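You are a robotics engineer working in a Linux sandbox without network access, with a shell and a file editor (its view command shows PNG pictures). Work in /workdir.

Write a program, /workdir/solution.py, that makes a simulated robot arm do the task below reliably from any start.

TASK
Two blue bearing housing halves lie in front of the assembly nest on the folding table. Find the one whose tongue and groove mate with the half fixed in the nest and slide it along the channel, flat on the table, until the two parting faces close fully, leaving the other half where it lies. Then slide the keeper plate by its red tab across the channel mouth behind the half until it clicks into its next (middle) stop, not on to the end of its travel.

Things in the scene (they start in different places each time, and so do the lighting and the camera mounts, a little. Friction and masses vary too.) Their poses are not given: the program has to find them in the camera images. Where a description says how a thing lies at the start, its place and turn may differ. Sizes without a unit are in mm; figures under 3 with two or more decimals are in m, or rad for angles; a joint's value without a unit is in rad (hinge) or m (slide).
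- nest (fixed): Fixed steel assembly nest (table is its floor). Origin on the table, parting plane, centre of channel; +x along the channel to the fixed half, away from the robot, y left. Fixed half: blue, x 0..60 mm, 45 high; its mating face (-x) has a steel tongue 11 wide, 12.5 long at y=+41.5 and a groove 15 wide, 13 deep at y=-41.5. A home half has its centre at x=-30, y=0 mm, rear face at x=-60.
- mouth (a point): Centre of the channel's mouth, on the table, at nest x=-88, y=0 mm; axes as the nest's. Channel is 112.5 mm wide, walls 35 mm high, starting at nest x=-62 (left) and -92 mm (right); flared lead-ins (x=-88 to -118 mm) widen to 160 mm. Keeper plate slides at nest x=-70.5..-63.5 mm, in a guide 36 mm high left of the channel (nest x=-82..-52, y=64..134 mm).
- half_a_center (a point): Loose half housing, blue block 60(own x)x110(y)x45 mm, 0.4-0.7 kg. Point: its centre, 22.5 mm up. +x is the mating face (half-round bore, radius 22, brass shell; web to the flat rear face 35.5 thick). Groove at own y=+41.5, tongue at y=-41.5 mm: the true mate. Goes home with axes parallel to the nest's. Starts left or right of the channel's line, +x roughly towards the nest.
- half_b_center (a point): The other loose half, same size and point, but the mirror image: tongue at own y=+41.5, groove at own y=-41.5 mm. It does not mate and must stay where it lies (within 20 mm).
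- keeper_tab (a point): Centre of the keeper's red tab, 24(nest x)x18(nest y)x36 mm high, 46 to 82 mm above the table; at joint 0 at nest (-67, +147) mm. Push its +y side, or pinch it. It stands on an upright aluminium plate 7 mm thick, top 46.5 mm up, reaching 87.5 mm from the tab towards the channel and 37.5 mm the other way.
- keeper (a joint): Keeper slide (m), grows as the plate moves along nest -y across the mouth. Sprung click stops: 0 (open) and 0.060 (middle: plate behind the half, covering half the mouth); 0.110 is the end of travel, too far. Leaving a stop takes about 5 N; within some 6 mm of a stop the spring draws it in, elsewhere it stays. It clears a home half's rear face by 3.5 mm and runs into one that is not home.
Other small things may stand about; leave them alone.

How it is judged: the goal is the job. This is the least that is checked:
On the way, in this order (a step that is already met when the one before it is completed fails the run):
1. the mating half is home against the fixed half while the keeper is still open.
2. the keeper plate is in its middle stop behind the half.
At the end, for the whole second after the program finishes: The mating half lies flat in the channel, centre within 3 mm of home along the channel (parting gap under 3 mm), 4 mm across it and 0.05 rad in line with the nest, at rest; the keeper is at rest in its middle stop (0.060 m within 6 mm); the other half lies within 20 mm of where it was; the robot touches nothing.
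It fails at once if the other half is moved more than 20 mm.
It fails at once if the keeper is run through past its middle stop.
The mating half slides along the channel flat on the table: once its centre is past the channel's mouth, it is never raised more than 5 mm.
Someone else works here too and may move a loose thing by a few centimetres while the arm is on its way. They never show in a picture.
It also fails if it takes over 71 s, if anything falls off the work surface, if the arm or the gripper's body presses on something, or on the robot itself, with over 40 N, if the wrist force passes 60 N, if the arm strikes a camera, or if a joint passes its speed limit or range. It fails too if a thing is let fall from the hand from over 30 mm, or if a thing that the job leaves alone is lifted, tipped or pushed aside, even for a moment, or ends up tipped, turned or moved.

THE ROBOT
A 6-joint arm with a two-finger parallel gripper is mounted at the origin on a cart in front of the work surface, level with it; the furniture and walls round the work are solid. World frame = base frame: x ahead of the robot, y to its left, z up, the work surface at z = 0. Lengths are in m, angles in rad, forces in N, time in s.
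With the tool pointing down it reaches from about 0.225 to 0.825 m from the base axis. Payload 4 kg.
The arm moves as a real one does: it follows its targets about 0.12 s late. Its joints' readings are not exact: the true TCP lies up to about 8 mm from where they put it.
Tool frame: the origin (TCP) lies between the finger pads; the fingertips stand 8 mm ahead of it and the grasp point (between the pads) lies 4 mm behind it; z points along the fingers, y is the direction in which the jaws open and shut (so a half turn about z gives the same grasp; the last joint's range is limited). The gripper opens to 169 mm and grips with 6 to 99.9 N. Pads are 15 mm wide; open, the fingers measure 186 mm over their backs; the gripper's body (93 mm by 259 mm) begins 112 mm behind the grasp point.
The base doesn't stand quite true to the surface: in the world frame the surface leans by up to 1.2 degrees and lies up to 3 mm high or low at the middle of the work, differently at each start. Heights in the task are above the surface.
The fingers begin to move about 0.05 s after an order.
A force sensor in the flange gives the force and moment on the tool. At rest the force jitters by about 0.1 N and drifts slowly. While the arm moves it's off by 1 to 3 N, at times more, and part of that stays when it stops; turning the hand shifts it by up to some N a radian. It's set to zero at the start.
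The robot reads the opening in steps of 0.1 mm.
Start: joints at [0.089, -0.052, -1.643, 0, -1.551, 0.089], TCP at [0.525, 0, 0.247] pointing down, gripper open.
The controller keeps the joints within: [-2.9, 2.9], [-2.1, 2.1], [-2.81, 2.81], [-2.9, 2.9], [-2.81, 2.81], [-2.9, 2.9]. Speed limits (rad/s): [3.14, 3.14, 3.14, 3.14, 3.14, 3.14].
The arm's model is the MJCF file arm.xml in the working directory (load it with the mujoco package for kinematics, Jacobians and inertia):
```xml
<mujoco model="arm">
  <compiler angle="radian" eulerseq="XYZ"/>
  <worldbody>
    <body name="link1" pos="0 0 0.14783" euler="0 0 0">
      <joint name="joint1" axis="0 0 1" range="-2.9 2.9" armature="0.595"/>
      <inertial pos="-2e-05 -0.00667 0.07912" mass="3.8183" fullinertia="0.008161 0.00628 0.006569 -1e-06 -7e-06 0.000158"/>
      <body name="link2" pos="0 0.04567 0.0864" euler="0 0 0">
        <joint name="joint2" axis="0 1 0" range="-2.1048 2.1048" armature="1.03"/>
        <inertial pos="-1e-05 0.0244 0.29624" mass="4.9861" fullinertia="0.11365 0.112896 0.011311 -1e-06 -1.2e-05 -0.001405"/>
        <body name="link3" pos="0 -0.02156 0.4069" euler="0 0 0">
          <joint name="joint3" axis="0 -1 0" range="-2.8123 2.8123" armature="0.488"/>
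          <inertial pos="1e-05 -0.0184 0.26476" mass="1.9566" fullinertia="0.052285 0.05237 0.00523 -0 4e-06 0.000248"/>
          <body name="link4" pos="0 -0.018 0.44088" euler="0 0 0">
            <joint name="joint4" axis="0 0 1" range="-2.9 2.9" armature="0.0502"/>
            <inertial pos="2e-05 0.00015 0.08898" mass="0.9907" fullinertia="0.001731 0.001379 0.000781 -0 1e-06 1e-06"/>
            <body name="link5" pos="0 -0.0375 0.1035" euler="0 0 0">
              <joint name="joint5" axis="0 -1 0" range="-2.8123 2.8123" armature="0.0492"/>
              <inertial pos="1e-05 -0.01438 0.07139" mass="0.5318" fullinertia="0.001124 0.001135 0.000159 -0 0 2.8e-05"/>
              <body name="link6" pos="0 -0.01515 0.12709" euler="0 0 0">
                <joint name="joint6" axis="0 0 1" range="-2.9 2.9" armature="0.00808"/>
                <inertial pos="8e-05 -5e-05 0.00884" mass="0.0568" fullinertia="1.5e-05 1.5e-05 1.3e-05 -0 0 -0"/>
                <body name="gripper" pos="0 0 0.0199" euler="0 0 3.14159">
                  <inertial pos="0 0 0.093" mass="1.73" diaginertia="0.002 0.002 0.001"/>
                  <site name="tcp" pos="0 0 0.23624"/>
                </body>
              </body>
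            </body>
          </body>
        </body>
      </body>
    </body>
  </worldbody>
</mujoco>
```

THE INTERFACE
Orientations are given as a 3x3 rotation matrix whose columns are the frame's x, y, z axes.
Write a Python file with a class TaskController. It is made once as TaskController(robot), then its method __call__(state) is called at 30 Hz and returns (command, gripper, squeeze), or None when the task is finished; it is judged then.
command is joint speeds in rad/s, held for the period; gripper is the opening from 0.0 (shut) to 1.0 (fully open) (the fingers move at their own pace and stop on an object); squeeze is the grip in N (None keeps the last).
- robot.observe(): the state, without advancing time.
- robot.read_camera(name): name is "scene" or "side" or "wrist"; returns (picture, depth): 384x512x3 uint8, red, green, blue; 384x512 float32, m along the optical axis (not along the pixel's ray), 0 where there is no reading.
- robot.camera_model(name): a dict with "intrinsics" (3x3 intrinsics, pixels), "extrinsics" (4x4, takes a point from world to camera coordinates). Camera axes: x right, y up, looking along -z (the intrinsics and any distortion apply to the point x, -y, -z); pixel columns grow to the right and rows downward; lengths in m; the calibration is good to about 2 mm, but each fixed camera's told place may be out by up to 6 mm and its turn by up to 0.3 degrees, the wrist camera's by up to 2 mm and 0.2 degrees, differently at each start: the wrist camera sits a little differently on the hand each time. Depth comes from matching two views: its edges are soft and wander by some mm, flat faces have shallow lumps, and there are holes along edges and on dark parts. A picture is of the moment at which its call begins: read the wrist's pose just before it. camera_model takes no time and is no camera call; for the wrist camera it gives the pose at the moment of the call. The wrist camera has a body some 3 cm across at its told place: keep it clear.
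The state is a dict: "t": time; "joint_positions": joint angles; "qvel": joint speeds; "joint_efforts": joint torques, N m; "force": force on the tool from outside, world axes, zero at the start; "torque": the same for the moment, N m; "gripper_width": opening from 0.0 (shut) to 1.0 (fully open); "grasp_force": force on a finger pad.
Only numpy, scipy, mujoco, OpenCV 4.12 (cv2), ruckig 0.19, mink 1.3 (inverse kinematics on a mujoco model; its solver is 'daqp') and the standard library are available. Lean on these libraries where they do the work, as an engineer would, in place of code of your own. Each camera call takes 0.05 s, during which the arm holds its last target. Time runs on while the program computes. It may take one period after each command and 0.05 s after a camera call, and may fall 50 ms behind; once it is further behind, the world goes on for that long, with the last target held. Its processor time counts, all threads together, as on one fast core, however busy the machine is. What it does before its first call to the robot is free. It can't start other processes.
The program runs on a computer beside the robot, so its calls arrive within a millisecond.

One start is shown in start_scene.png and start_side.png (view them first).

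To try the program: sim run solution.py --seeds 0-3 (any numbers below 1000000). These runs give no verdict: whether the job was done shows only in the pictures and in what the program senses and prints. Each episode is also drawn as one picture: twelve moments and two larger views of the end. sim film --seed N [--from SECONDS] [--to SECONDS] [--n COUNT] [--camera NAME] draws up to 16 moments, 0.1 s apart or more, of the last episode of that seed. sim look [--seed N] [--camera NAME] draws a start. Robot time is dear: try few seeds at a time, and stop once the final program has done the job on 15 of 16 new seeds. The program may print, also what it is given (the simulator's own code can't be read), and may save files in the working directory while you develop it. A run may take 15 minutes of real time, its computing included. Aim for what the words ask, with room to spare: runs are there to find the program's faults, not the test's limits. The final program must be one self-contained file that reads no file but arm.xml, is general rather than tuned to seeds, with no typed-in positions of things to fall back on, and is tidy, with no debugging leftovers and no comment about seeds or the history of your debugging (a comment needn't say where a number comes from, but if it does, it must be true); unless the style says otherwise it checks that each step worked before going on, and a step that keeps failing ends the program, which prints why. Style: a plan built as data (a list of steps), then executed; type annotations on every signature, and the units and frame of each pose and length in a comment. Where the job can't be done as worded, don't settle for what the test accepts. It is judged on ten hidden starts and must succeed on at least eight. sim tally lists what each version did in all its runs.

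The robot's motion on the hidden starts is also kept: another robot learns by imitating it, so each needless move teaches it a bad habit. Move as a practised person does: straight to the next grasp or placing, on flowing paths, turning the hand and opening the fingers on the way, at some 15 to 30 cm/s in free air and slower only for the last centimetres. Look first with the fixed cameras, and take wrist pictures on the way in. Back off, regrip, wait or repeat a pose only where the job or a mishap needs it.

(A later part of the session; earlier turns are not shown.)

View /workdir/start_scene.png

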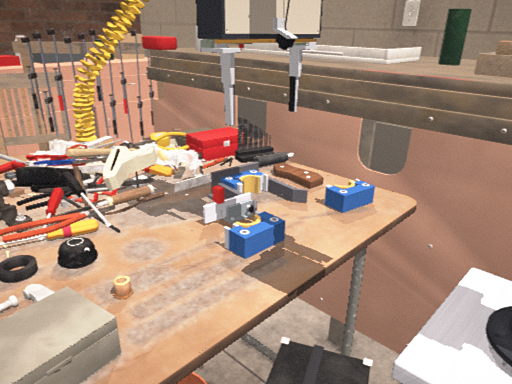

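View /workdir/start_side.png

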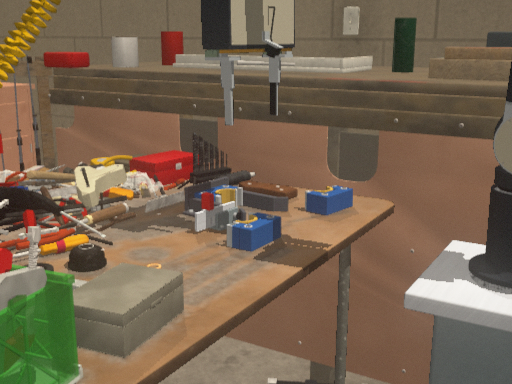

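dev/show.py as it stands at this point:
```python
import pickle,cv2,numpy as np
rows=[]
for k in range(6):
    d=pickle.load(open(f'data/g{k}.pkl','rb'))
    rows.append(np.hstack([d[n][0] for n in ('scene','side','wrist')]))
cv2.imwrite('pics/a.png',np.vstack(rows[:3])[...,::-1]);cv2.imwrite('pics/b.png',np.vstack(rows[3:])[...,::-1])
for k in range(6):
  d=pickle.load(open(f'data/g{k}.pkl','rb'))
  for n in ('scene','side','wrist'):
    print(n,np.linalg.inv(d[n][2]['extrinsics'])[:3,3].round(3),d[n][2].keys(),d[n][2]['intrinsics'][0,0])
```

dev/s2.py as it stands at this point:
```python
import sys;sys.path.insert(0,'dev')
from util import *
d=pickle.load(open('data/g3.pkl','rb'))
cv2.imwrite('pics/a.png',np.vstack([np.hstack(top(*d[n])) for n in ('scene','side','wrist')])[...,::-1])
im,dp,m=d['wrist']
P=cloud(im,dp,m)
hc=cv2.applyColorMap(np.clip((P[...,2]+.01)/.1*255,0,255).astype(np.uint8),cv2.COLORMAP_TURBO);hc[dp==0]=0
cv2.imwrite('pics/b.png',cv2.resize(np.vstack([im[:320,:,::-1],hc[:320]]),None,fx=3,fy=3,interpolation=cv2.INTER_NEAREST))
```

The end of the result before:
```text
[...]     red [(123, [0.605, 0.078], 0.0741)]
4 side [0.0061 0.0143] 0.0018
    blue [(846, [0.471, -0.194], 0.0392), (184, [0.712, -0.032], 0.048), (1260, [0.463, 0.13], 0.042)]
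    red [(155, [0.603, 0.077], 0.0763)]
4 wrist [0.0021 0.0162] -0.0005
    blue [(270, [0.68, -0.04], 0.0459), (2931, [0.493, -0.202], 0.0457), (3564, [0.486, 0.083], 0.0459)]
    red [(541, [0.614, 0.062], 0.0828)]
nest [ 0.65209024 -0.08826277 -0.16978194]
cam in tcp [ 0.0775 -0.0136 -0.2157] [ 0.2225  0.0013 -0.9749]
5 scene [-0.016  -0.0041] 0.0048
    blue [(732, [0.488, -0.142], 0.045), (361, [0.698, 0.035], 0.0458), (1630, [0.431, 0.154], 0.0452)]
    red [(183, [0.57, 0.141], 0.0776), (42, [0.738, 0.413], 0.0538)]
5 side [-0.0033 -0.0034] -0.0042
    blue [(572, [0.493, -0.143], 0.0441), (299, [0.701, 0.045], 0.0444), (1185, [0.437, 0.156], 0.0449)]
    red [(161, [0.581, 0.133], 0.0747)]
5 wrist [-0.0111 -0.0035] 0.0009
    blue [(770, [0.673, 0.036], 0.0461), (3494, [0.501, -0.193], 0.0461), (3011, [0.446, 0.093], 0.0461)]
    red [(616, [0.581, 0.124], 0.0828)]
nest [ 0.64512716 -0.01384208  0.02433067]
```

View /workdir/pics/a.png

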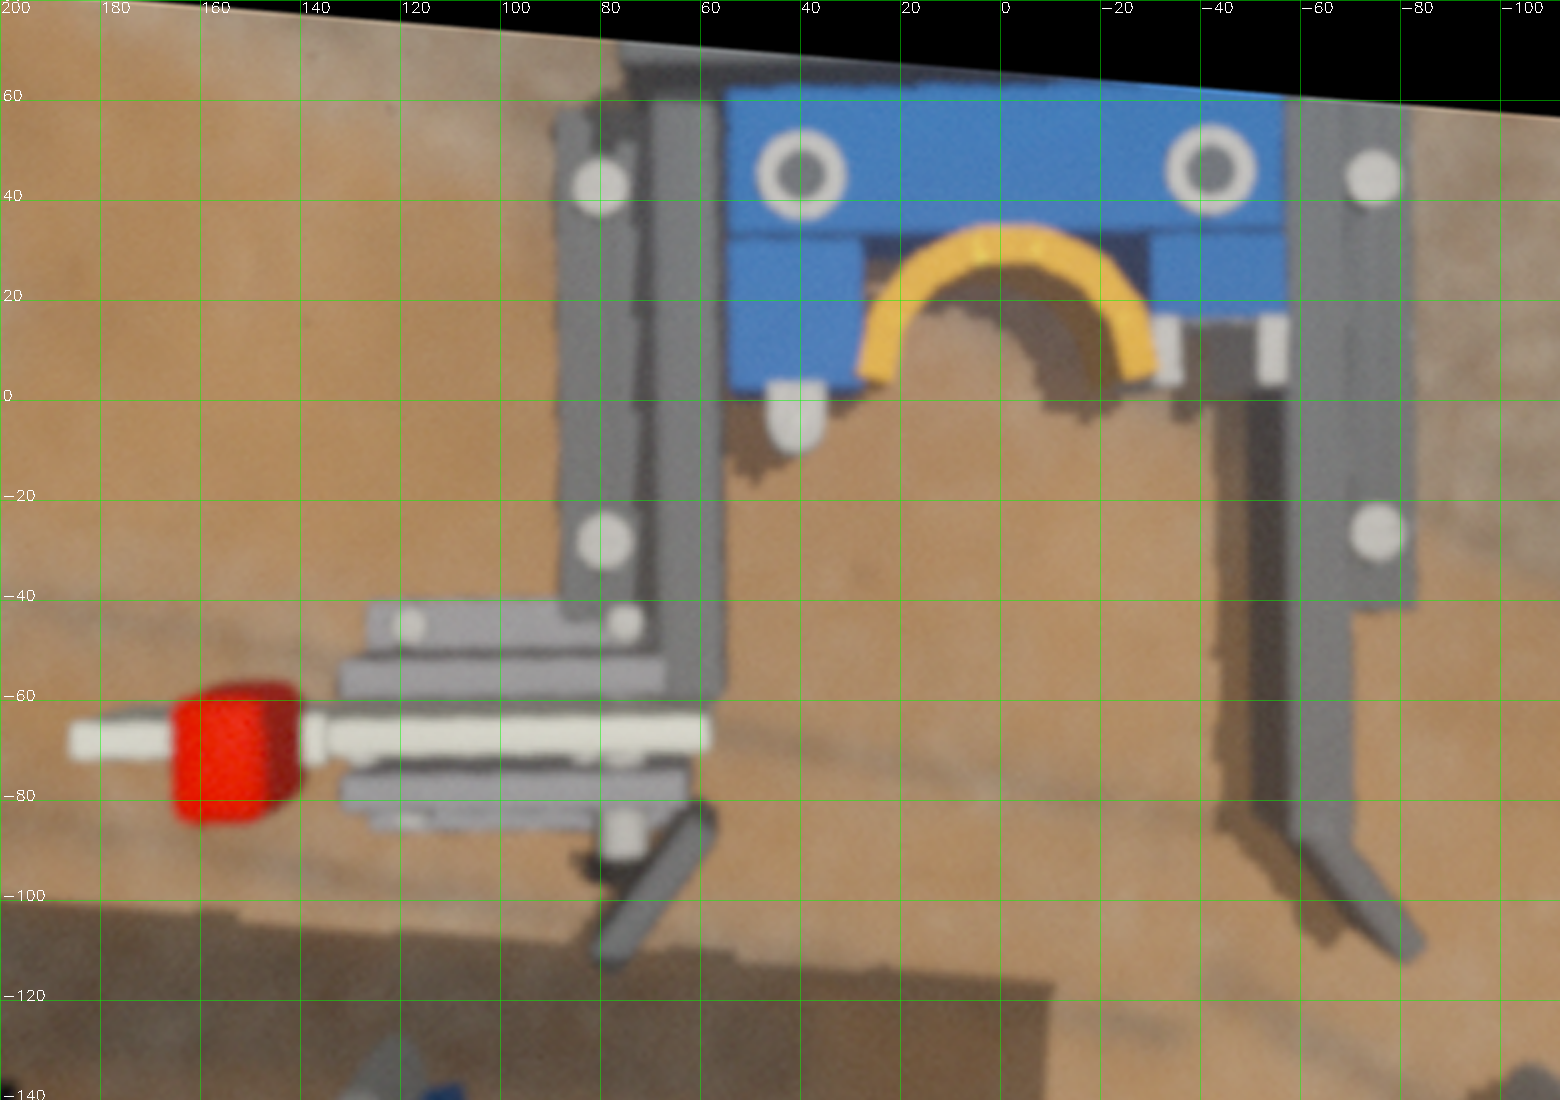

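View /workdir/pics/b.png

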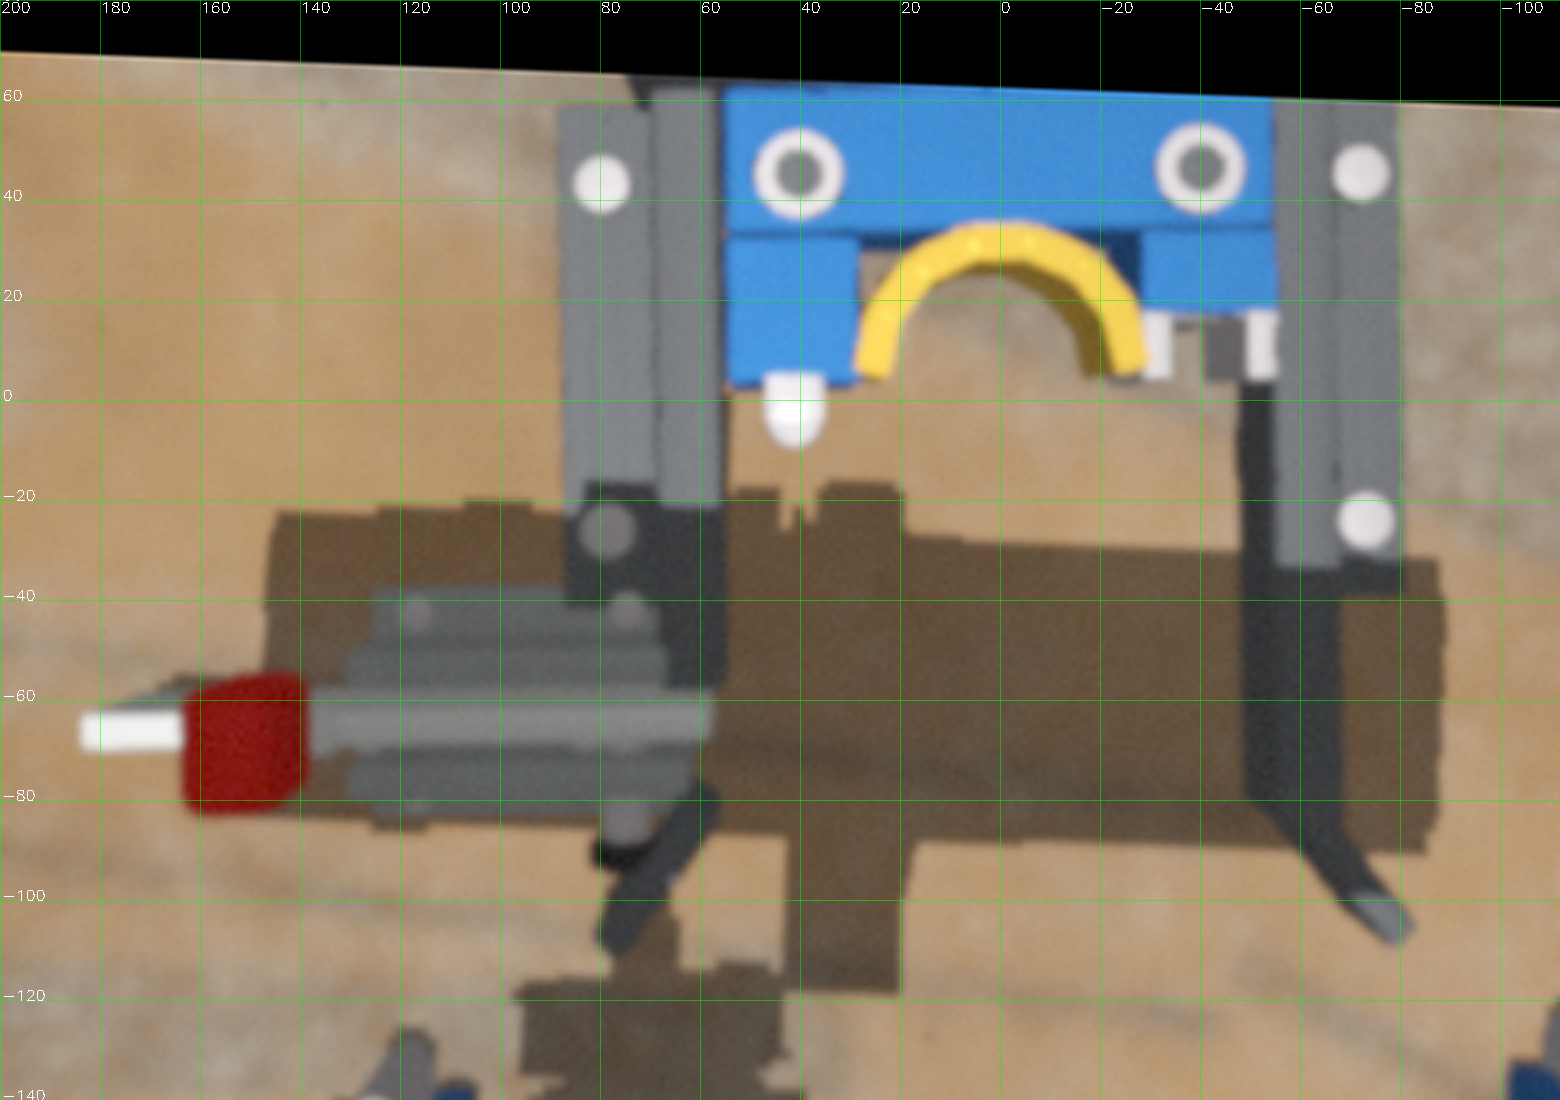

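```bash
cd /workdir; cat > solution.py <<'E'
"""Slide the mating bearing half home in the nest, then close the keeper behind it.

The hand pinches the half by its web (one finger in the bore, one on the rear face), so that no
finger comes near the channel's walls, and keeps the same turn to pinch the keeper's tab.

Units are m, rad, s and N throughout. Frames:
  world  the robot's base frame.
  table  the world frame tilted and lifted onto the measured surface: z is the height above it.
  nest   on the table, in the parting plane; +x along the channel to the fixed half, y left.
  half   on the table, under a loose half's centre; +x out of its mating face.
A planar pose is (x, y, yaw) of a nest or half frame. A hand pose is (x, y, z, yaw) of the TCP,
fingers square to the table; yaw is the direction in which the jaws close. Both are in the table
frame unless a comment says otherwise.
"""
from __future__ import annotations

from dataclasses import dataclass
from pathlib import Path
from typing import Any, Callable, Generator, Sequence

import cv2
import mink
import mujoco
import numpy as np
import ruckig
from scipy import ndimage
from scipy.interpolate import BSpline
from scipy.optimize import least_squares
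from scipy.spatial.transform import Rotation

Array = np.ndarray
Command = tuple[Array, float, float]  # joint speeds (rad/s), opening (0..1), squeeze (N)
Routine = Generator[Command, None, None]  # yields one command a period

PERIOD = 1 / 30  # s

# The parts, m.
HALF_HEIGHT = 0.045
WEB_THICKNESS = 0.0355
WEB_X = -0.030 + WEB_THICKNESS / 2  # middle of the web, half frame
HOME_X = -0.030  # centre of a home half, nest frame
ENTRY_X = -0.140  # centre of a half whose face is just between the lead-ins, nest frame
FIXED_CENTRE = np.array([0.030, 0.0])  # nest frame
TAB_OPEN = np.array([-0.067, 0.147])  # centre of the tab with the keeper open, nest frame
TAB_THICKNESS = 0.024  # along nest x
TAB_TOP = 0.082  # above the table
KEEPER_STROKE = 0.060  # from the open stop to the middle one, along nest -y

# The hand: openings and TCP heights above the table in m, forces in N.
FULL_OPENING = 0.169
WORK_OPENING = 0.062
WEB_GRIP_Z = 0.022
OVER_HALF_Z = 0.066
TAB_GRIP_Z = 0.066
OVER_TAB_Z = 0.110
WEB_SQUEEZE = 45.0
TAB_SQUEEZE = 22.0
TABLE_PRESS = 3.0  # keeps a sliding half down
SEAT_FORCE = 14.0  # closes the parting faces, on top of the sliding friction
BUMP_FORCE = 10.0  # stops a move in free air
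JAM_FORCE = 22.0  # stops a slide

# Speeds along a path, m/s.
AIR_SPEED = 0.26
NEAR_SPEED = 0.12
TABLE_SPEED = 0.16
CHANNEL_SPEED = 0.07
KEEPER_SPEED = 0.06
SEAT_SPEED = 0.012

MAX_TRIES = 3


class StepFailed(Exception):
    """A step did not have the result it should have had; the message says what was sensed."""


# ---------------------------------------------------------------------------------- geometry

def rot2(yaw: float) -> Array:
    """The 2x2 matrix of a turn by yaw (rad)."""
    return np.array([[np.cos(yaw), -np.sin(yaw)], [np.sin(yaw), np.cos(yaw)]])


def from_frame(frame: Array, xy: Array) -> Array:
    """Points (..., 2) given in the frame at a planar pose, in that pose's parent frame (m)."""
    return np.asarray(xy) @ rot2(frame[2]).T + frame[:2]


def to_frame(frame: Array, xy: Array) -> Array:
    """The inverse of from_frame."""
    return (np.asarray(xy) - frame[:2]) @ rot2(frame[2])


def hand_at(frame: Array, xy: Sequence[float], z: float) -> Array:
    """The hand pose at xy of a nest or half frame and height z (m), jaws closing along its x."""
    return np.r_[from_frame(frame, xy), z, frame[2]]


def box(x0: float, x1: float, y0: float, y1: float) -> Array:
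    """The corners of a rectangle, in the unit of its arguments."""
    return np.array([[x0, y0], [x1, y0], [x1, y1], [x0, y1]])


def half_outline(tongue_side: int) -> Array:
    """A half seen from above (mm, half frame), with its tongue on the +y (1) or -y (-1) side."""
    angles = np.linspace(0, np.pi, 13)
    bore = np.c_[27.5 - 22 * np.sin(angles), 22 * np.cos(angles)]
    tongue = [(-30, 55), (30, 55), (30, 47), (38, 47), (42.5, 43.5), (42.5, 39.5), (38, 36),
              (30, 36), (30, 28), (27.5, 28)]
    groove = [(27.5, -28), (30, -28), (30, -34), (17, -34), (17, -49), (30, -49), (30, -55),
              (-30, -55)]
    return np.vstack([tongue, bore, groove]) * [1, tongue_side]


def nest_prisms() -> list[tuple[Array, float]]:
    """The nest with its keeper open, as (outline, height) pairs (mm, nest frame)."""
    lead_in = np.array([(-88, 56.25), (-118, 79), (-114, 84), (-84, 61.5)])
    return [
        (half_outline(1) * [-1, 1] + [30, 0], 45),  # fixed half
        (box(60, 72, -70, 70), 45),  # back stop
        (box(-62, 60, 56.25, 68.25), 35),  # left wall
        (box(-92, 60, -68.25, -56.25), 35),  # right wall
        (lead_in, 35),
        (lead_in * [1, -1], 35),
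        (box(-82, -52, 64, 134), 36),  # keeper guide
        (box(-98, -82, 71, 81), 26),  # click-stop plunger
        (box(-70.5, -63.5, 59.5, 184.5), 46.5),  # keeper plate
        (box(-79, -55, 138, 156), 82),  # tab
    ]


class Shape:
    """A solid made of upright prisms, kept as signed distance maps of level slices."""

    CELL = 0.0005  # m
    MARGIN = 0.06  # m

    def __init__(self, prisms: list[tuple[Array, float]], levels: Sequence[float]) -> None:
        """Prisms and the slices' heights (rising) are in mm, in the shape's own frame."""
        corners = np.vstack([outline for outline, _ in prisms]) / 1000
        self.levels = np.array(levels) / 1000  # m above the table
        self.origin = corners.min(0) - self.MARGIN  # m, own frame
        size = np.ceil((np.ptp(corners, axis=0) + 2 * self.MARGIN) / self.CELL).astype(int)
        self.maps = []
        for level in levels:
            solid = np.zeros(size, np.uint8)
            for outline, height in prisms:
                if height >= level:
                    cells = (outline / 1000 - self.origin)[:, ::-1] / self.CELL
                    cv2.fillPoly(solid, [np.round(cells * 16).astype(np.int32)], 1, shift=4)
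            outside = cv2.distanceTransform(1 - solid, cv2.DIST_L2, cv2.DIST_MASK_PRECISE)
            inside = cv2.distanceTransform(solid, cv2.DIST_L2, cv2.DIST_MASK_PRECISE)
            self.maps.append((outside - np.maximum(inside - 1, 0)).astype(float) * self.CELL)

    def distance(self, pose: Array, xy: Array, level: int = 0) -> Array:
        """Signed distance (m) of points (n, 2) from a slice of the shape placed at pose."""
        cells = (to_frame(pose, xy) - self.origin) / self.CELL
        return ndimage.map_coordinates(self.maps[level], cells.T, order=1, mode="nearest")

    def ray_distance(self, pose: Array, crossings: Array) -> Array:
        """How far (m) rays miss the shape, given where they cross its levels (levels, n, 2)."""
        return np.min([self.distance(pose, xy, i) for i, xy in enumerate(crossings)], axis=0)


HALF_LEVELS = (22.5, 27, 31.5, 36, 40.5, 45)  # mm
MATE = Shape([(half_outline(-1), 45)], HALF_LEVELS)
MIRROR = Shape([(half_outline(1), 45)], HALF_LEVELS)
BLOCK = Shape([(box(-30, 30, -55, 55), 45)], (45,))
NEST = Shape(nest_prisms(), (18, 26, 35, 45, 57, 70, 82))


# ------------------------------------------------------------------------------------ vision

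def fit_surface(points: Array) -> Array:
    """Coefficients (a, b, c) of the work surface z = a x + b y + c among points (n, 3; m)."""
    points = points[(np.abs(points[:, 2]) < 0.025) & (np.hypot(*points[:, :2].T) < 0.825)]
    if len(points) < 200:
        raise StepFailed("too little of the table is in view")
    rows = np.c_[points[:, :2], np.ones(len(points))]
    plane = np.array([0.0, 0.0, np.median(points[:, 2])])
    for band in (0.012, 0.006, 0.003, 0.002):  # m
        near = np.abs(rows @ plane - points[:, 2]) < band
        plane = np.linalg.lstsq(rows[near], points[near, 2], rcond=None)[0]
    return plane


def clusters(xy: Array, min_area: float) -> list[Array]:
    """Split points (n, 2; m) into connected patches of min_area (m^2) or more, largest first."""
    if not len(xy):
        return []
    cell = 0.006  # m
    index = tuple(((xy - xy.min(0)) / cell).astype(int).T)
    grid = np.zeros([i.max() + 1 for i in index], bool)
    grid[index] = True
    labels, _ = ndimage.label(ndimage.binary_dilation(grid))
    areas = np.bincount(labels[grid]) * cell ** 2
    return [xy[labels[index] == k] for k in np.argsort(-areas) if areas[k] >= min_area]


def thinned(items: Array, count: int) -> Array:
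    """About count of the items, evenly picked."""
    return items[::max(1, len(items) // count)]


@dataclass(frozen=True)
class Fit:
    """A shape matched to the outlines in a picture."""

    pose: Array  # planar pose, table frame
    misses: Array  # m, by which each nearby outline pixel misses the shape's own outline

    @property
    def support(self) -> int:
        """The number of outline pixels that agree with the shape."""
        return int(np.sum(np.abs(self.misses) < 0.002))


class View:
    """One colour and depth picture as points in the table frame (m)."""

    def __init__(self, robot: Any, camera: str, table: Array) -> None:
        """table: 4x4 pose of the table frame in the world."""
        model = robot.camera_model(camera)
        picture, depth = robot.read_camera(camera)
        k = model["intrinsics"]
        pose = np.linalg.inv(model["extrinsics"] @ table).astype(np.float32)
        rows, cols = np.indices(depth.shape, np.float32)
        rays = np.dstack([(cols - float(k[0, 2])) / float(k[0, 0]),
                          (float(k[1, 2]) - rows) / float(k[1, 1]), -np.ones_like(rows)])
        self.eye = pose[:3, 3]
        self.rays = cv2.transform(rays, pose[:3, :3])
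        depth = np.where(depth > 0, depth, cv2.medianBlur(depth, 5))
        self.valid = depth > 0
        self.points = self.rays * depth[..., None] + self.eye
        self.surface = fit_surface(self.points[::6, ::6][self.valid[::6, ::6]])
        a, b, c = self.surface.astype(np.float32)
        self.height = self.points[..., 2] - a * self.points[..., 0] - b * self.points[..., 1] - c
        self.hsv = cv2.cvtColor(picture, cv2.COLOR_RGB2HSV)

    def hide_hand(self, hand: Array, opening: float) -> None:
        """Leave out the gripper at a hand pose and opening (m), and the blur round it."""
        tall = self.valid & (self.height > hand[2] - 0.014)
        along, across = np.abs(to_frame(hand[[0, 1, 3]], self.points[tall][:, :2])).T
        hidden = ~self.valid | (self.height > TAB_TOP + 0.010)
        hidden[tall] |= (across < 0.013) & (np.abs(along - opening / 2 - 0.005) < 0.010)
        hidden = cv2.morphologyEx(hidden.astype(np.uint8), cv2.MORPH_OPEN, np.ones((3, 3)))
        self.valid &= cv2.dilate(hidden, np.ones((13, 13))) == 0

    def between(self, low: float, high: float, colour: Array | bool = True) -> Array:
        """The xy (m) of the pixels of a colour mask that lie between two heights (m)."""
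        return self.points[self.valid & colour & (self.height > low) & (self.height < high)][:, :2]

    def blue(self) -> Array:
        """The xy (m) of what is blue and about as high as a half's upper part."""
        colour = cv2.inRange(self.hsv, (98, 100, 20), (122, 255, 255)) > 0
        return self.between(0.025, HALF_HEIGHT + 0.010, colour)

    def red(self, low: float) -> Array:
        """The xy (m) of what is red, from the height low (m) to that of the tab."""
        colour = (self.hsv[..., 1] > 140) & ((self.hsv[..., 0] < 7) | (self.hsv[..., 0] > 171))
        return self.between(low, TAB_TOP + 0.008, colour)

    def outlines(self, levels: Array) -> Array:
        """Where the rays that graze things above levels[0] cross each level: (levels, n, 2), m."""
        raised = (self.height > levels[0]).astype(np.uint8)
        cross = cv2.getStructuringElement(cv2.MORPH_CROSS, (3, 3))
        edge = cv2.morphologyEx(raised, cv2.MORPH_GRADIENT, cross) > 0
        rays = self.rays[edge & (cv2.erode(self.valid.astype(np.uint8), cross) > 0)]
        normal = np.r_[-self.surface[:2], 1.0]
        reach = (levels[:, None] + self.surface[2] - self.eye @ normal) / (rays @ normal)
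        return self.eye[:2] + reach[..., None] * rays[:, :2]


def solve_pose(residual: Callable[[Array], Array], guess: Array, scale: float,
               yaw_weight: float = 0.01) -> Array:
    """The planar pose near guess that robustly zeroes residuals (m) of the given scale (m).

    yaw_weight (m/rad) is how firmly the guess's yaw is kept.
    """
    def weighted(pose: Array) -> Array:
        misses = residual(pose) / scale
        return np.r_[np.sign(misses) * np.sqrt(np.log1p(misses ** 2)),
                     (pose - guess) * [0.1, 0.1, yaw_weight] / scale]

    return least_squares(weighted, guess, x_scale=[1, 1, 15], xtol=1e-4, ftol=1e-3, max_nfev=15).x


def enclose(shape: Shape, xy: Array, guess: Array, scale: float) -> Array:
    """Move a shape from the planar pose guess until it covers the points xy (n, 2; m)."""
    xy = thinned(xy, 400)
    return solve_pose(lambda pose: np.maximum(shape.distance(pose, xy), 0), guess, scale)


def match(shape: Shape, crossings: Array, guess: Array, yaw_weight: float = 0.01) -> Fit:
    """Refine a planar pose that is good to some mm on the outlines from View.outlines."""
    near = crossings[:, np.abs(shape.ray_distance(guess, crossings)) < 0.012]
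    few = near[:, thinned(np.arange(near.shape[1]), 350)]
    pose = guess
    for scale in (0.003, 0.001):  # m
        pose = solve_pose(lambda p: shape.ray_distance(p, few), pose, scale, yaw_weight)
    return Fit(pose, shape.ray_distance(pose, near))


def rough_layout(view: View) -> tuple[Array, list[Array]]:
    """Planar poses of the nest and the two loose halves from a fixed camera, to about 1 cm."""
    blocks = [xy for xy in clusters(view.blue(), 0.0012) if np.ptp(xy, axis=0).max() < 0.16]
    tabs = [np.median(xy, 0) for xy in clusters(view.red(0.058), 0.0001)]
    span = FIXED_CENTRE - TAB_OPEN
    nests = []
    for tab in tabs:
        for block in blocks:
            seen = np.median(block, 0) - tab
            yaw = np.arctan2(seen[1], seen[0]) - np.arctan2(span[1], span[0])
            if abs(yaw) < np.pi / 4:  # the channel leads away from the robot
                misfit = abs(np.linalg.norm(seen) - np.linalg.norm(span))
                nests.append((misfit, np.r_[tab - rot2(yaw) @ TAB_OPEN, yaw]))
    misfit, nest = min(nests, key=lambda pair: pair[0], default=(np.inf, None))
    if misfit > 0.04:
        raise StepFailed("no red tab and fixed half that belong together are in view")
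    halves = []
    for block in blocks:
        x, y = to_frame(nest, np.median(block, 0))
        if x < TAB_OPEN[0] and np.hypot(x, y) < 0.45:
            long_axis = np.linalg.eigh(np.cov(to_frame(nest, block).T))[1][:, 1]
            yaw = nest[2] - np.arctan(long_axis[0] / long_axis[1])
            halves.append(enclose(BLOCK, block, np.r_[block.mean(0), yaw], 0.004))
    if len(halves) < 2:
        raise StepFailed(f"{len(halves)} loose halves are in view in front of the nest")
    return nest, halves[:2]


def find_nest(view: View, guess: Array) -> Array:
    """The nest's planar pose in a wrist picture, from a guess that is good to about 2 cm."""
    raised = thinned(view.between(0.028, TAB_TOP + 0.005), 3000)
    pose = guess
    for reach in (0.030, 0.012):  # m
        pose = enclose(NEST, raised[NEST.distance(pose, raised) < reach], pose, reach / 4)
    fit = match(NEST, view.outlines(NEST.levels), pose)
    if fit.support < max(400, 0.6 * len(fit.misses)):
        raise StepFailed("the wrist picture does not match the nest")
    return fit.pose


def find_half(view: View, guess: Array) -> tuple[Array, int] | None:
    """A half's planar pose in a wrist picture, from a guess that is good to some cm.

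    Also returns by how many outline pixels the mate fits better than its mirror image.
    None if too little of the half shows.
    """
    blue = thinned(view.blue(), 3000)
    pose = guess
    for reach in (0.040, 0.020):  # m
        near = blue[BLOCK.distance(pose, blue) < reach]
        if len(near) < 60:
            return None
        pose = enclose(BLOCK, near, pose, reach / 2)
    crossings = view.outlines(MATE.levels)
    mate, mirror = match(MATE, crossings, pose), match(MIRROR, crossings, pose)
    best = mate if mate.support >= mirror.support else mirror
    if best.support < max(200, 0.6 * len(best.misses)):
        return None
    return best.pose, mate.support - mirror.support


def find_tab(view: View, nest: Array) -> Array:
    """The centre of the tab's top in a wrist picture (m, nest frame)."""
    top = to_frame(nest, view.red(TAB_TOP - 0.005))
    top = top[(np.abs(top[:, 0] - TAB_OPEN[0]) < 0.025) & (np.abs(top[:, 1] - 0.09) < 0.09)]
    if len(top) < 60:
        raise StepFailed("the keeper's tab is not in view")
    return np.percentile(top, [3, 97], axis=0).mean(0)


def table_frame(surface: Array) -> Array:
    """The 4x4 world pose of the table frame, from fit_surface's world coefficients."""
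    table = np.eye(4)
    table[:3, :3] = Rotation.align_vectors([[-surface[0], -surface[1], 1]], [[0, 0, 1]])[0].as_matrix()
    table[2, 3] = surface[2]
    return table
E
cat > dev/p2.py <<'E'
import sys,time,glob;sys.path.insert(0,'.');sys.path.insert(0,'dev')
import pickle,numpy as np,cv2
import solution as S
np.set_printoptions(precision=4,suppress=True)
class R:
    def __init__(s,d):s.d=d
    def camera_model(s,n):return s.d[n][2]
    def read_camera(s,n):return s.d[n][:2]
def draw(im,m,table,prisms,pose,col,f=2):
    E=m['extrinsics']@table;K=m['intrinsics']
    for o,h in prisms:
        p=np.c_[S.from_frame(pose,o/1000),np.full(len(o),h/1000)]@E[:3,:3].T+E[:3,3]
        uv=np.c_[K[0,0]*p[:,0]/-p[:,2]+K[0,2],K[1,1]*p[:,1]/p[:,2]+K[1,2]]
        cv2.polylines(im,[np.round(((uv+.5)*f-.5)*16).astype(np.int32)],True,col,1,cv2.LINE_AA,4)
if __name__=='__main__':
  ims=[]
  for k in range(6):
    d=pickle.load(open(f'data/g{k}.pkl','rb'));r=R(d)
    t0=time.process_time()
    T=S.table_frame(S.View(r,'wrist',np.eye(4)).surface)
    t1=time.process_time()
    nest,hs=S.rough_layout(S.View(r,'scene',T));n2,h2=S.rough_layout(S.View(r,'side',T))
    v=S.View(r,'wrist',T);t2=time.process_time();v.hide_hand(np.array([.525,0,.247,np.pi/2]),.169);t3=time.process_time()
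    N=S.find_nest(v,nest);t4=time.process_time();print(k,'nest',N,nest-N,S.find_nest(v,n2)-N,'tab',S.find_tab(v,N))
    im=cv2.resize(d['wrist'][0],None,fx=2,fy=2,interpolation=cv2.INTER_CUBIC);draw(im,d['wrist'][2],T,S.nest_prisms(),N,(0,255,0))
    for h in hs:
        t5=time.process_time();f=S.find_half(v,h);t6=time.process_time()
        print('   ',S.to_frame(N,h[:2]),h[2]-N[2],f and (f[0]-h,f[1]))
        if f: draw(im,d['wrist'][2],T,[(S.half_outline(-1 if f[1]>0 else 1),45)],f[0],(0,255,0) if f[1]>0 else (255,0,0))
    print('   t',t1-t0,t3-t2,t4-t3,t6-t5)
    ims.append(im[:640])
  cv2.imwrite('pics/a.png',np.vstack([np.hstack(ims[i:i+2]) for i in (0,2,4)])[...,::-1])
E
OMP_NUM_THREADS=1 python dev/p2.py
```

View /workdir/pics/a.png

```text
0 nest [ 0.6514 -0.0607  0.0659] [0.0126 0.027  0.1588] [ 0. -0.  0.] tab [-0.0669  0.1464]
    [-0.1979  0.1775] -0.03768607736933914 (array([ 0.0049, -0.0094, -0.0132]), 90)
    [-0.183 -0.144] -0.0346609169072232 (array([ 0.0024, -0.0105, -0.017 ]), -67)
   t 0.012196658999999999 0.0021102130000000274 0.02260322800000003 0.030211313000000017
Traceback (most recent call last):
  File "/workdir/dev/p2.py", line 22, in <module>
    nest,hs=S.rough_layout(S.View(r,'scene',T));n2,h2=S.rough_layout(S.View(r,'side',T))
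                                                      ~~~~~~~~~~~~~~^^^^^^^^^^^^^^^^^^^^
  File "/workdir/solution.py", line 320, in rough_layout
    raise StepFailed("no red tab and fixed half that belong together are in view")
solution.StepFailed: no red tab and fixed half that belong together are in view
```

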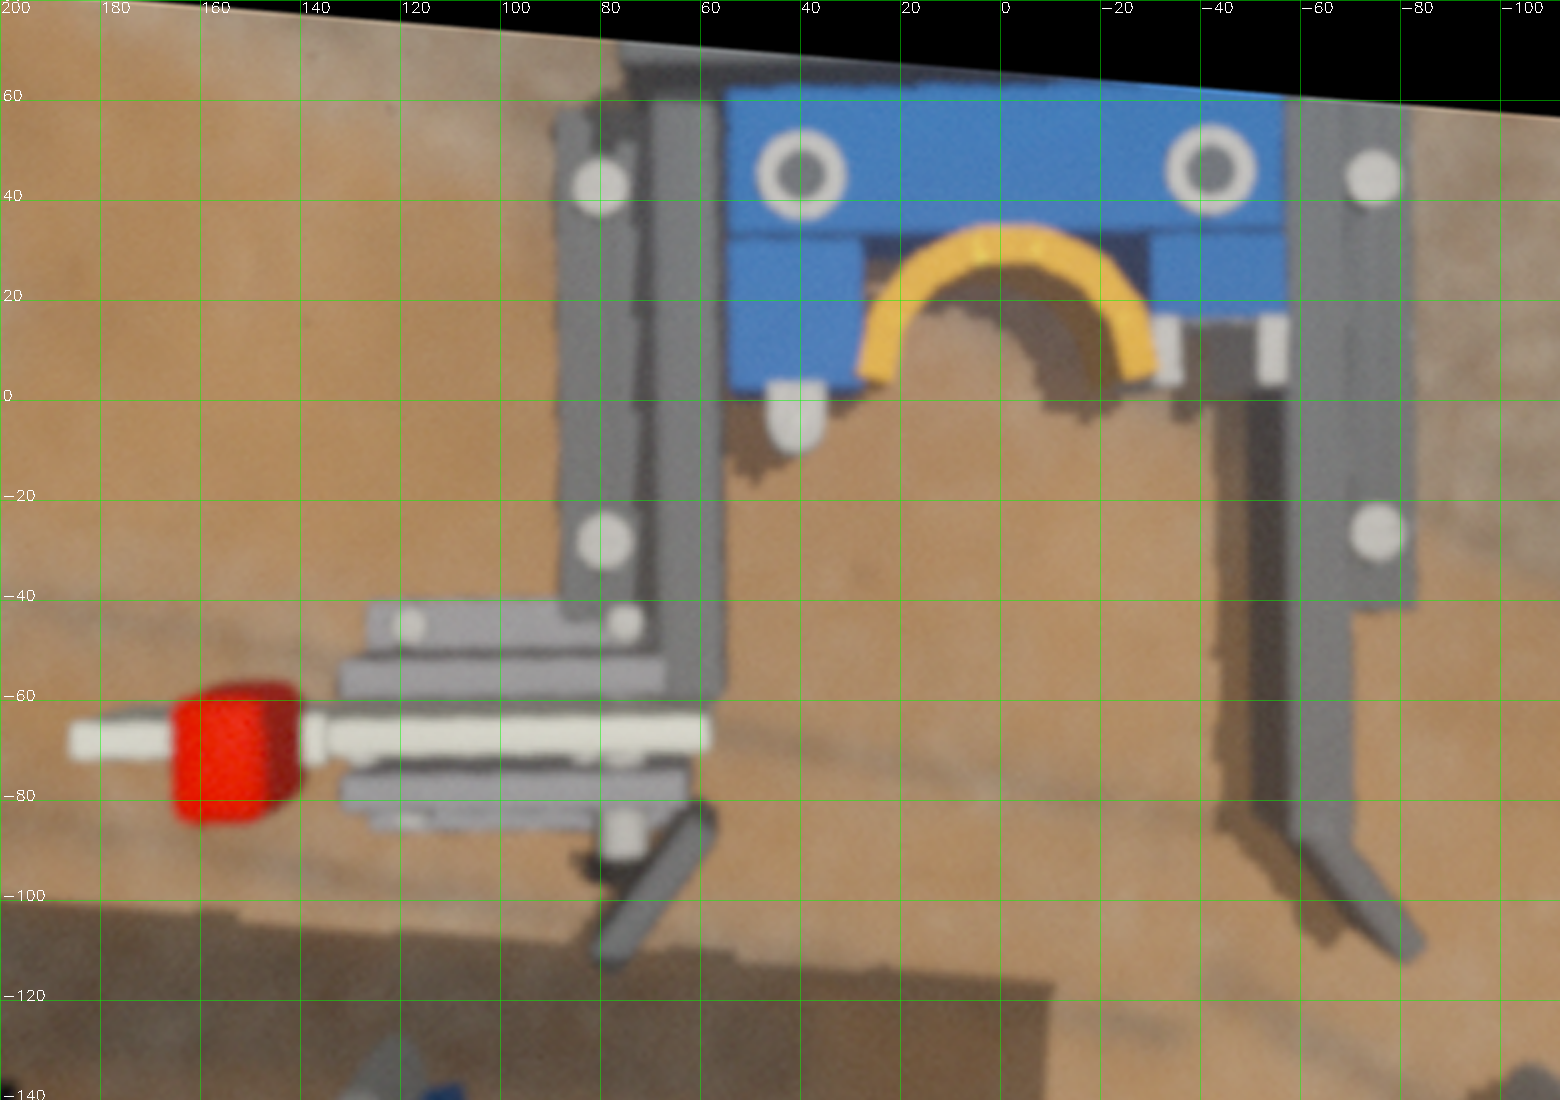

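```bash
cd /workdir; python - <<'E'
s=open('solution.py').read()
a=s.index('    blocks = [xy for xy in clusters(view.blue()');b=s.index('    halves = []')
s=s[:a]+'''    blue, raised = view.blue(), view.between(0.025, TAB_TOP)
    best, nest = 0, None
    for tab in (np.median(xy, 0) for xy in clusters(view.red(0.058), 0.0001)):
        groups = [thinned(xy[np.linalg.norm(xy - tab, axis=1) < 0.25], 600) for xy in (blue, raised)]
        if len(groups[0]) < 30:
            continue
        for yaw in np.linspace(-0.7, 0.7, 29):  # the channel leads away from the robot
            pose = np.r_[tab - rot2(yaw) @ TAB_OPEN, yaw]
            score = np.prod([np.sum(NEST.distance(pose, xy) < 0.006) for xy in groups])
            if score > best:
                best, nest = score, pose
    if nest is None:
        raise StepFailed("no red tab and fixed half that belong together are in view")
    nest = enclose(NEST, raised[NEST.distance(nest, raised) < 0.020], nest, 0.005)
    blocks = [xy for xy in clusters(blue, 0.0012) if np.ptp(xy, axis=0).max() < 0.18]
'''+s[b:]
s=s.replace("FIXED_CENTRE = np.array([0.030, 0.0])  # nest frame\n","")
open('solution.py','w').write(s)
E
sed -i 's/nest-N,S.find_nest/nest-N,n2-N,S.find_nest/' dev/p2.py
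OMP_NUM_THREADS=1 python dev/p2.py
```

View /workdir/pics/a.png

```text
0 nest [ 0.6514 -0.0607  0.0659] [-0.0016  0.0132  0.0128] [0.0073 0.0165 0.0273] [-0. -0.  0.] tab [-0.0669  0.1464]
    [-0.1979  0.1775] -0.03768603218434495 (array([ 0.0049, -0.0094, -0.0132]), 90)
    [-0.183 -0.144] -0.034660872566429815 (array([ 0.0024, -0.0105, -0.017 ]), -67)
   t 0.01000299800000004 0.002314081000000079 0.02072061599999997 0.03373606699999998
1 nest [ 0.6262 -0.0294  0.0562] [-0.0019  0.0114  0.0071] [-0.0021  0.0147  0.0258] [ 0. -0.  0.] tab [-0.0654  0.146 ]
    [-0.1905  0.1741] 0.0834049474932232 (array([ 0.0038, -0.0069,  0.0073]), 45)
    [-0.1837 -0.1569] -0.008110672062160047 (array([-0.0005, -0.0096, -0.0496]), -96)
   t 0.008259138 0.0029711610000000555 0.024050378999999955 0.030167944000000002
2 nest [ 0.6209 -0.0327  0.0942] [0.0008 0.0087 0.0076] [-0.002   0.0027  0.01  ] [-0. -0. -0.] tab [-0.0659  0.1455]
    [-0.1929  0.1697] 0.22183569995292196 (array([ 0.0096, -0.004 , -0.0586]), 37)
    [-0.1853 -0.1486] -1.9388781036647207e-05 (array([-0.0009, -0.0082, -0.0102]), -49)
   t 0.011205927000000004 0.002492480999999991 0.027019990999999965 0.03020706299999998
3 nest [ 0.6305 -0.043  -0.1814] [-0.0061  0.0052  0.0066] [-0.0035  0.0146  0.0026] [-0. -0. -0.] tab [-0.0658  0.1468]
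    [-0.1952  0.1701] -0.2363213931659332 (array([ 0.01  , -0.0045,  0.0432]), -108)
    [-0.2017 -0.1424] 0.11335629619634595 (array([ 0.0105, -0.0058, -0.0131]), 31)
   t 0.009113217000000118 0.0023307420000000523 0.02422262799999997 0.040673421000000154
4 nest [ 0.6749 -0.086  -0.0394] [0.0018 0.0139 0.0193] [-0.003   0.0119  0.0225] [-0.  0. -0.] tab [-0.067   0.1471]
    [-0.192   0.1777] -0.0567359681206575 (array([ 0.0029, -0.0095, -0.01  ]), 104)
    [-0.179  -0.1527] -0.15634079300046697 (array([-0.0003, -0.0134,  0.0457]), -51)
   t 0.005997507000000013 0.002402394999999835 0.022591647000000048 0.031205184000000052
5 nest [ 0.668  -0.0077  0.1544] [-0.0033  0.0102  0.0084] [0.0044 0.0035 0.0395] [-0.  0.  0.] tab [-0.0659  0.1454]
    [-0.1992  0.1551] 0.09432778137935013 (array([ 0.0072, -0.0076,  0.0151]), -99)
    [-0.1882 -0.1491] 0.06065290297350953 (array([ 0.0046, -0.0089, -0.0359]), 207)
   t 0.007786255000000075 0.0023847109999999283 0.019652865000000075 0.04185130300000006
```

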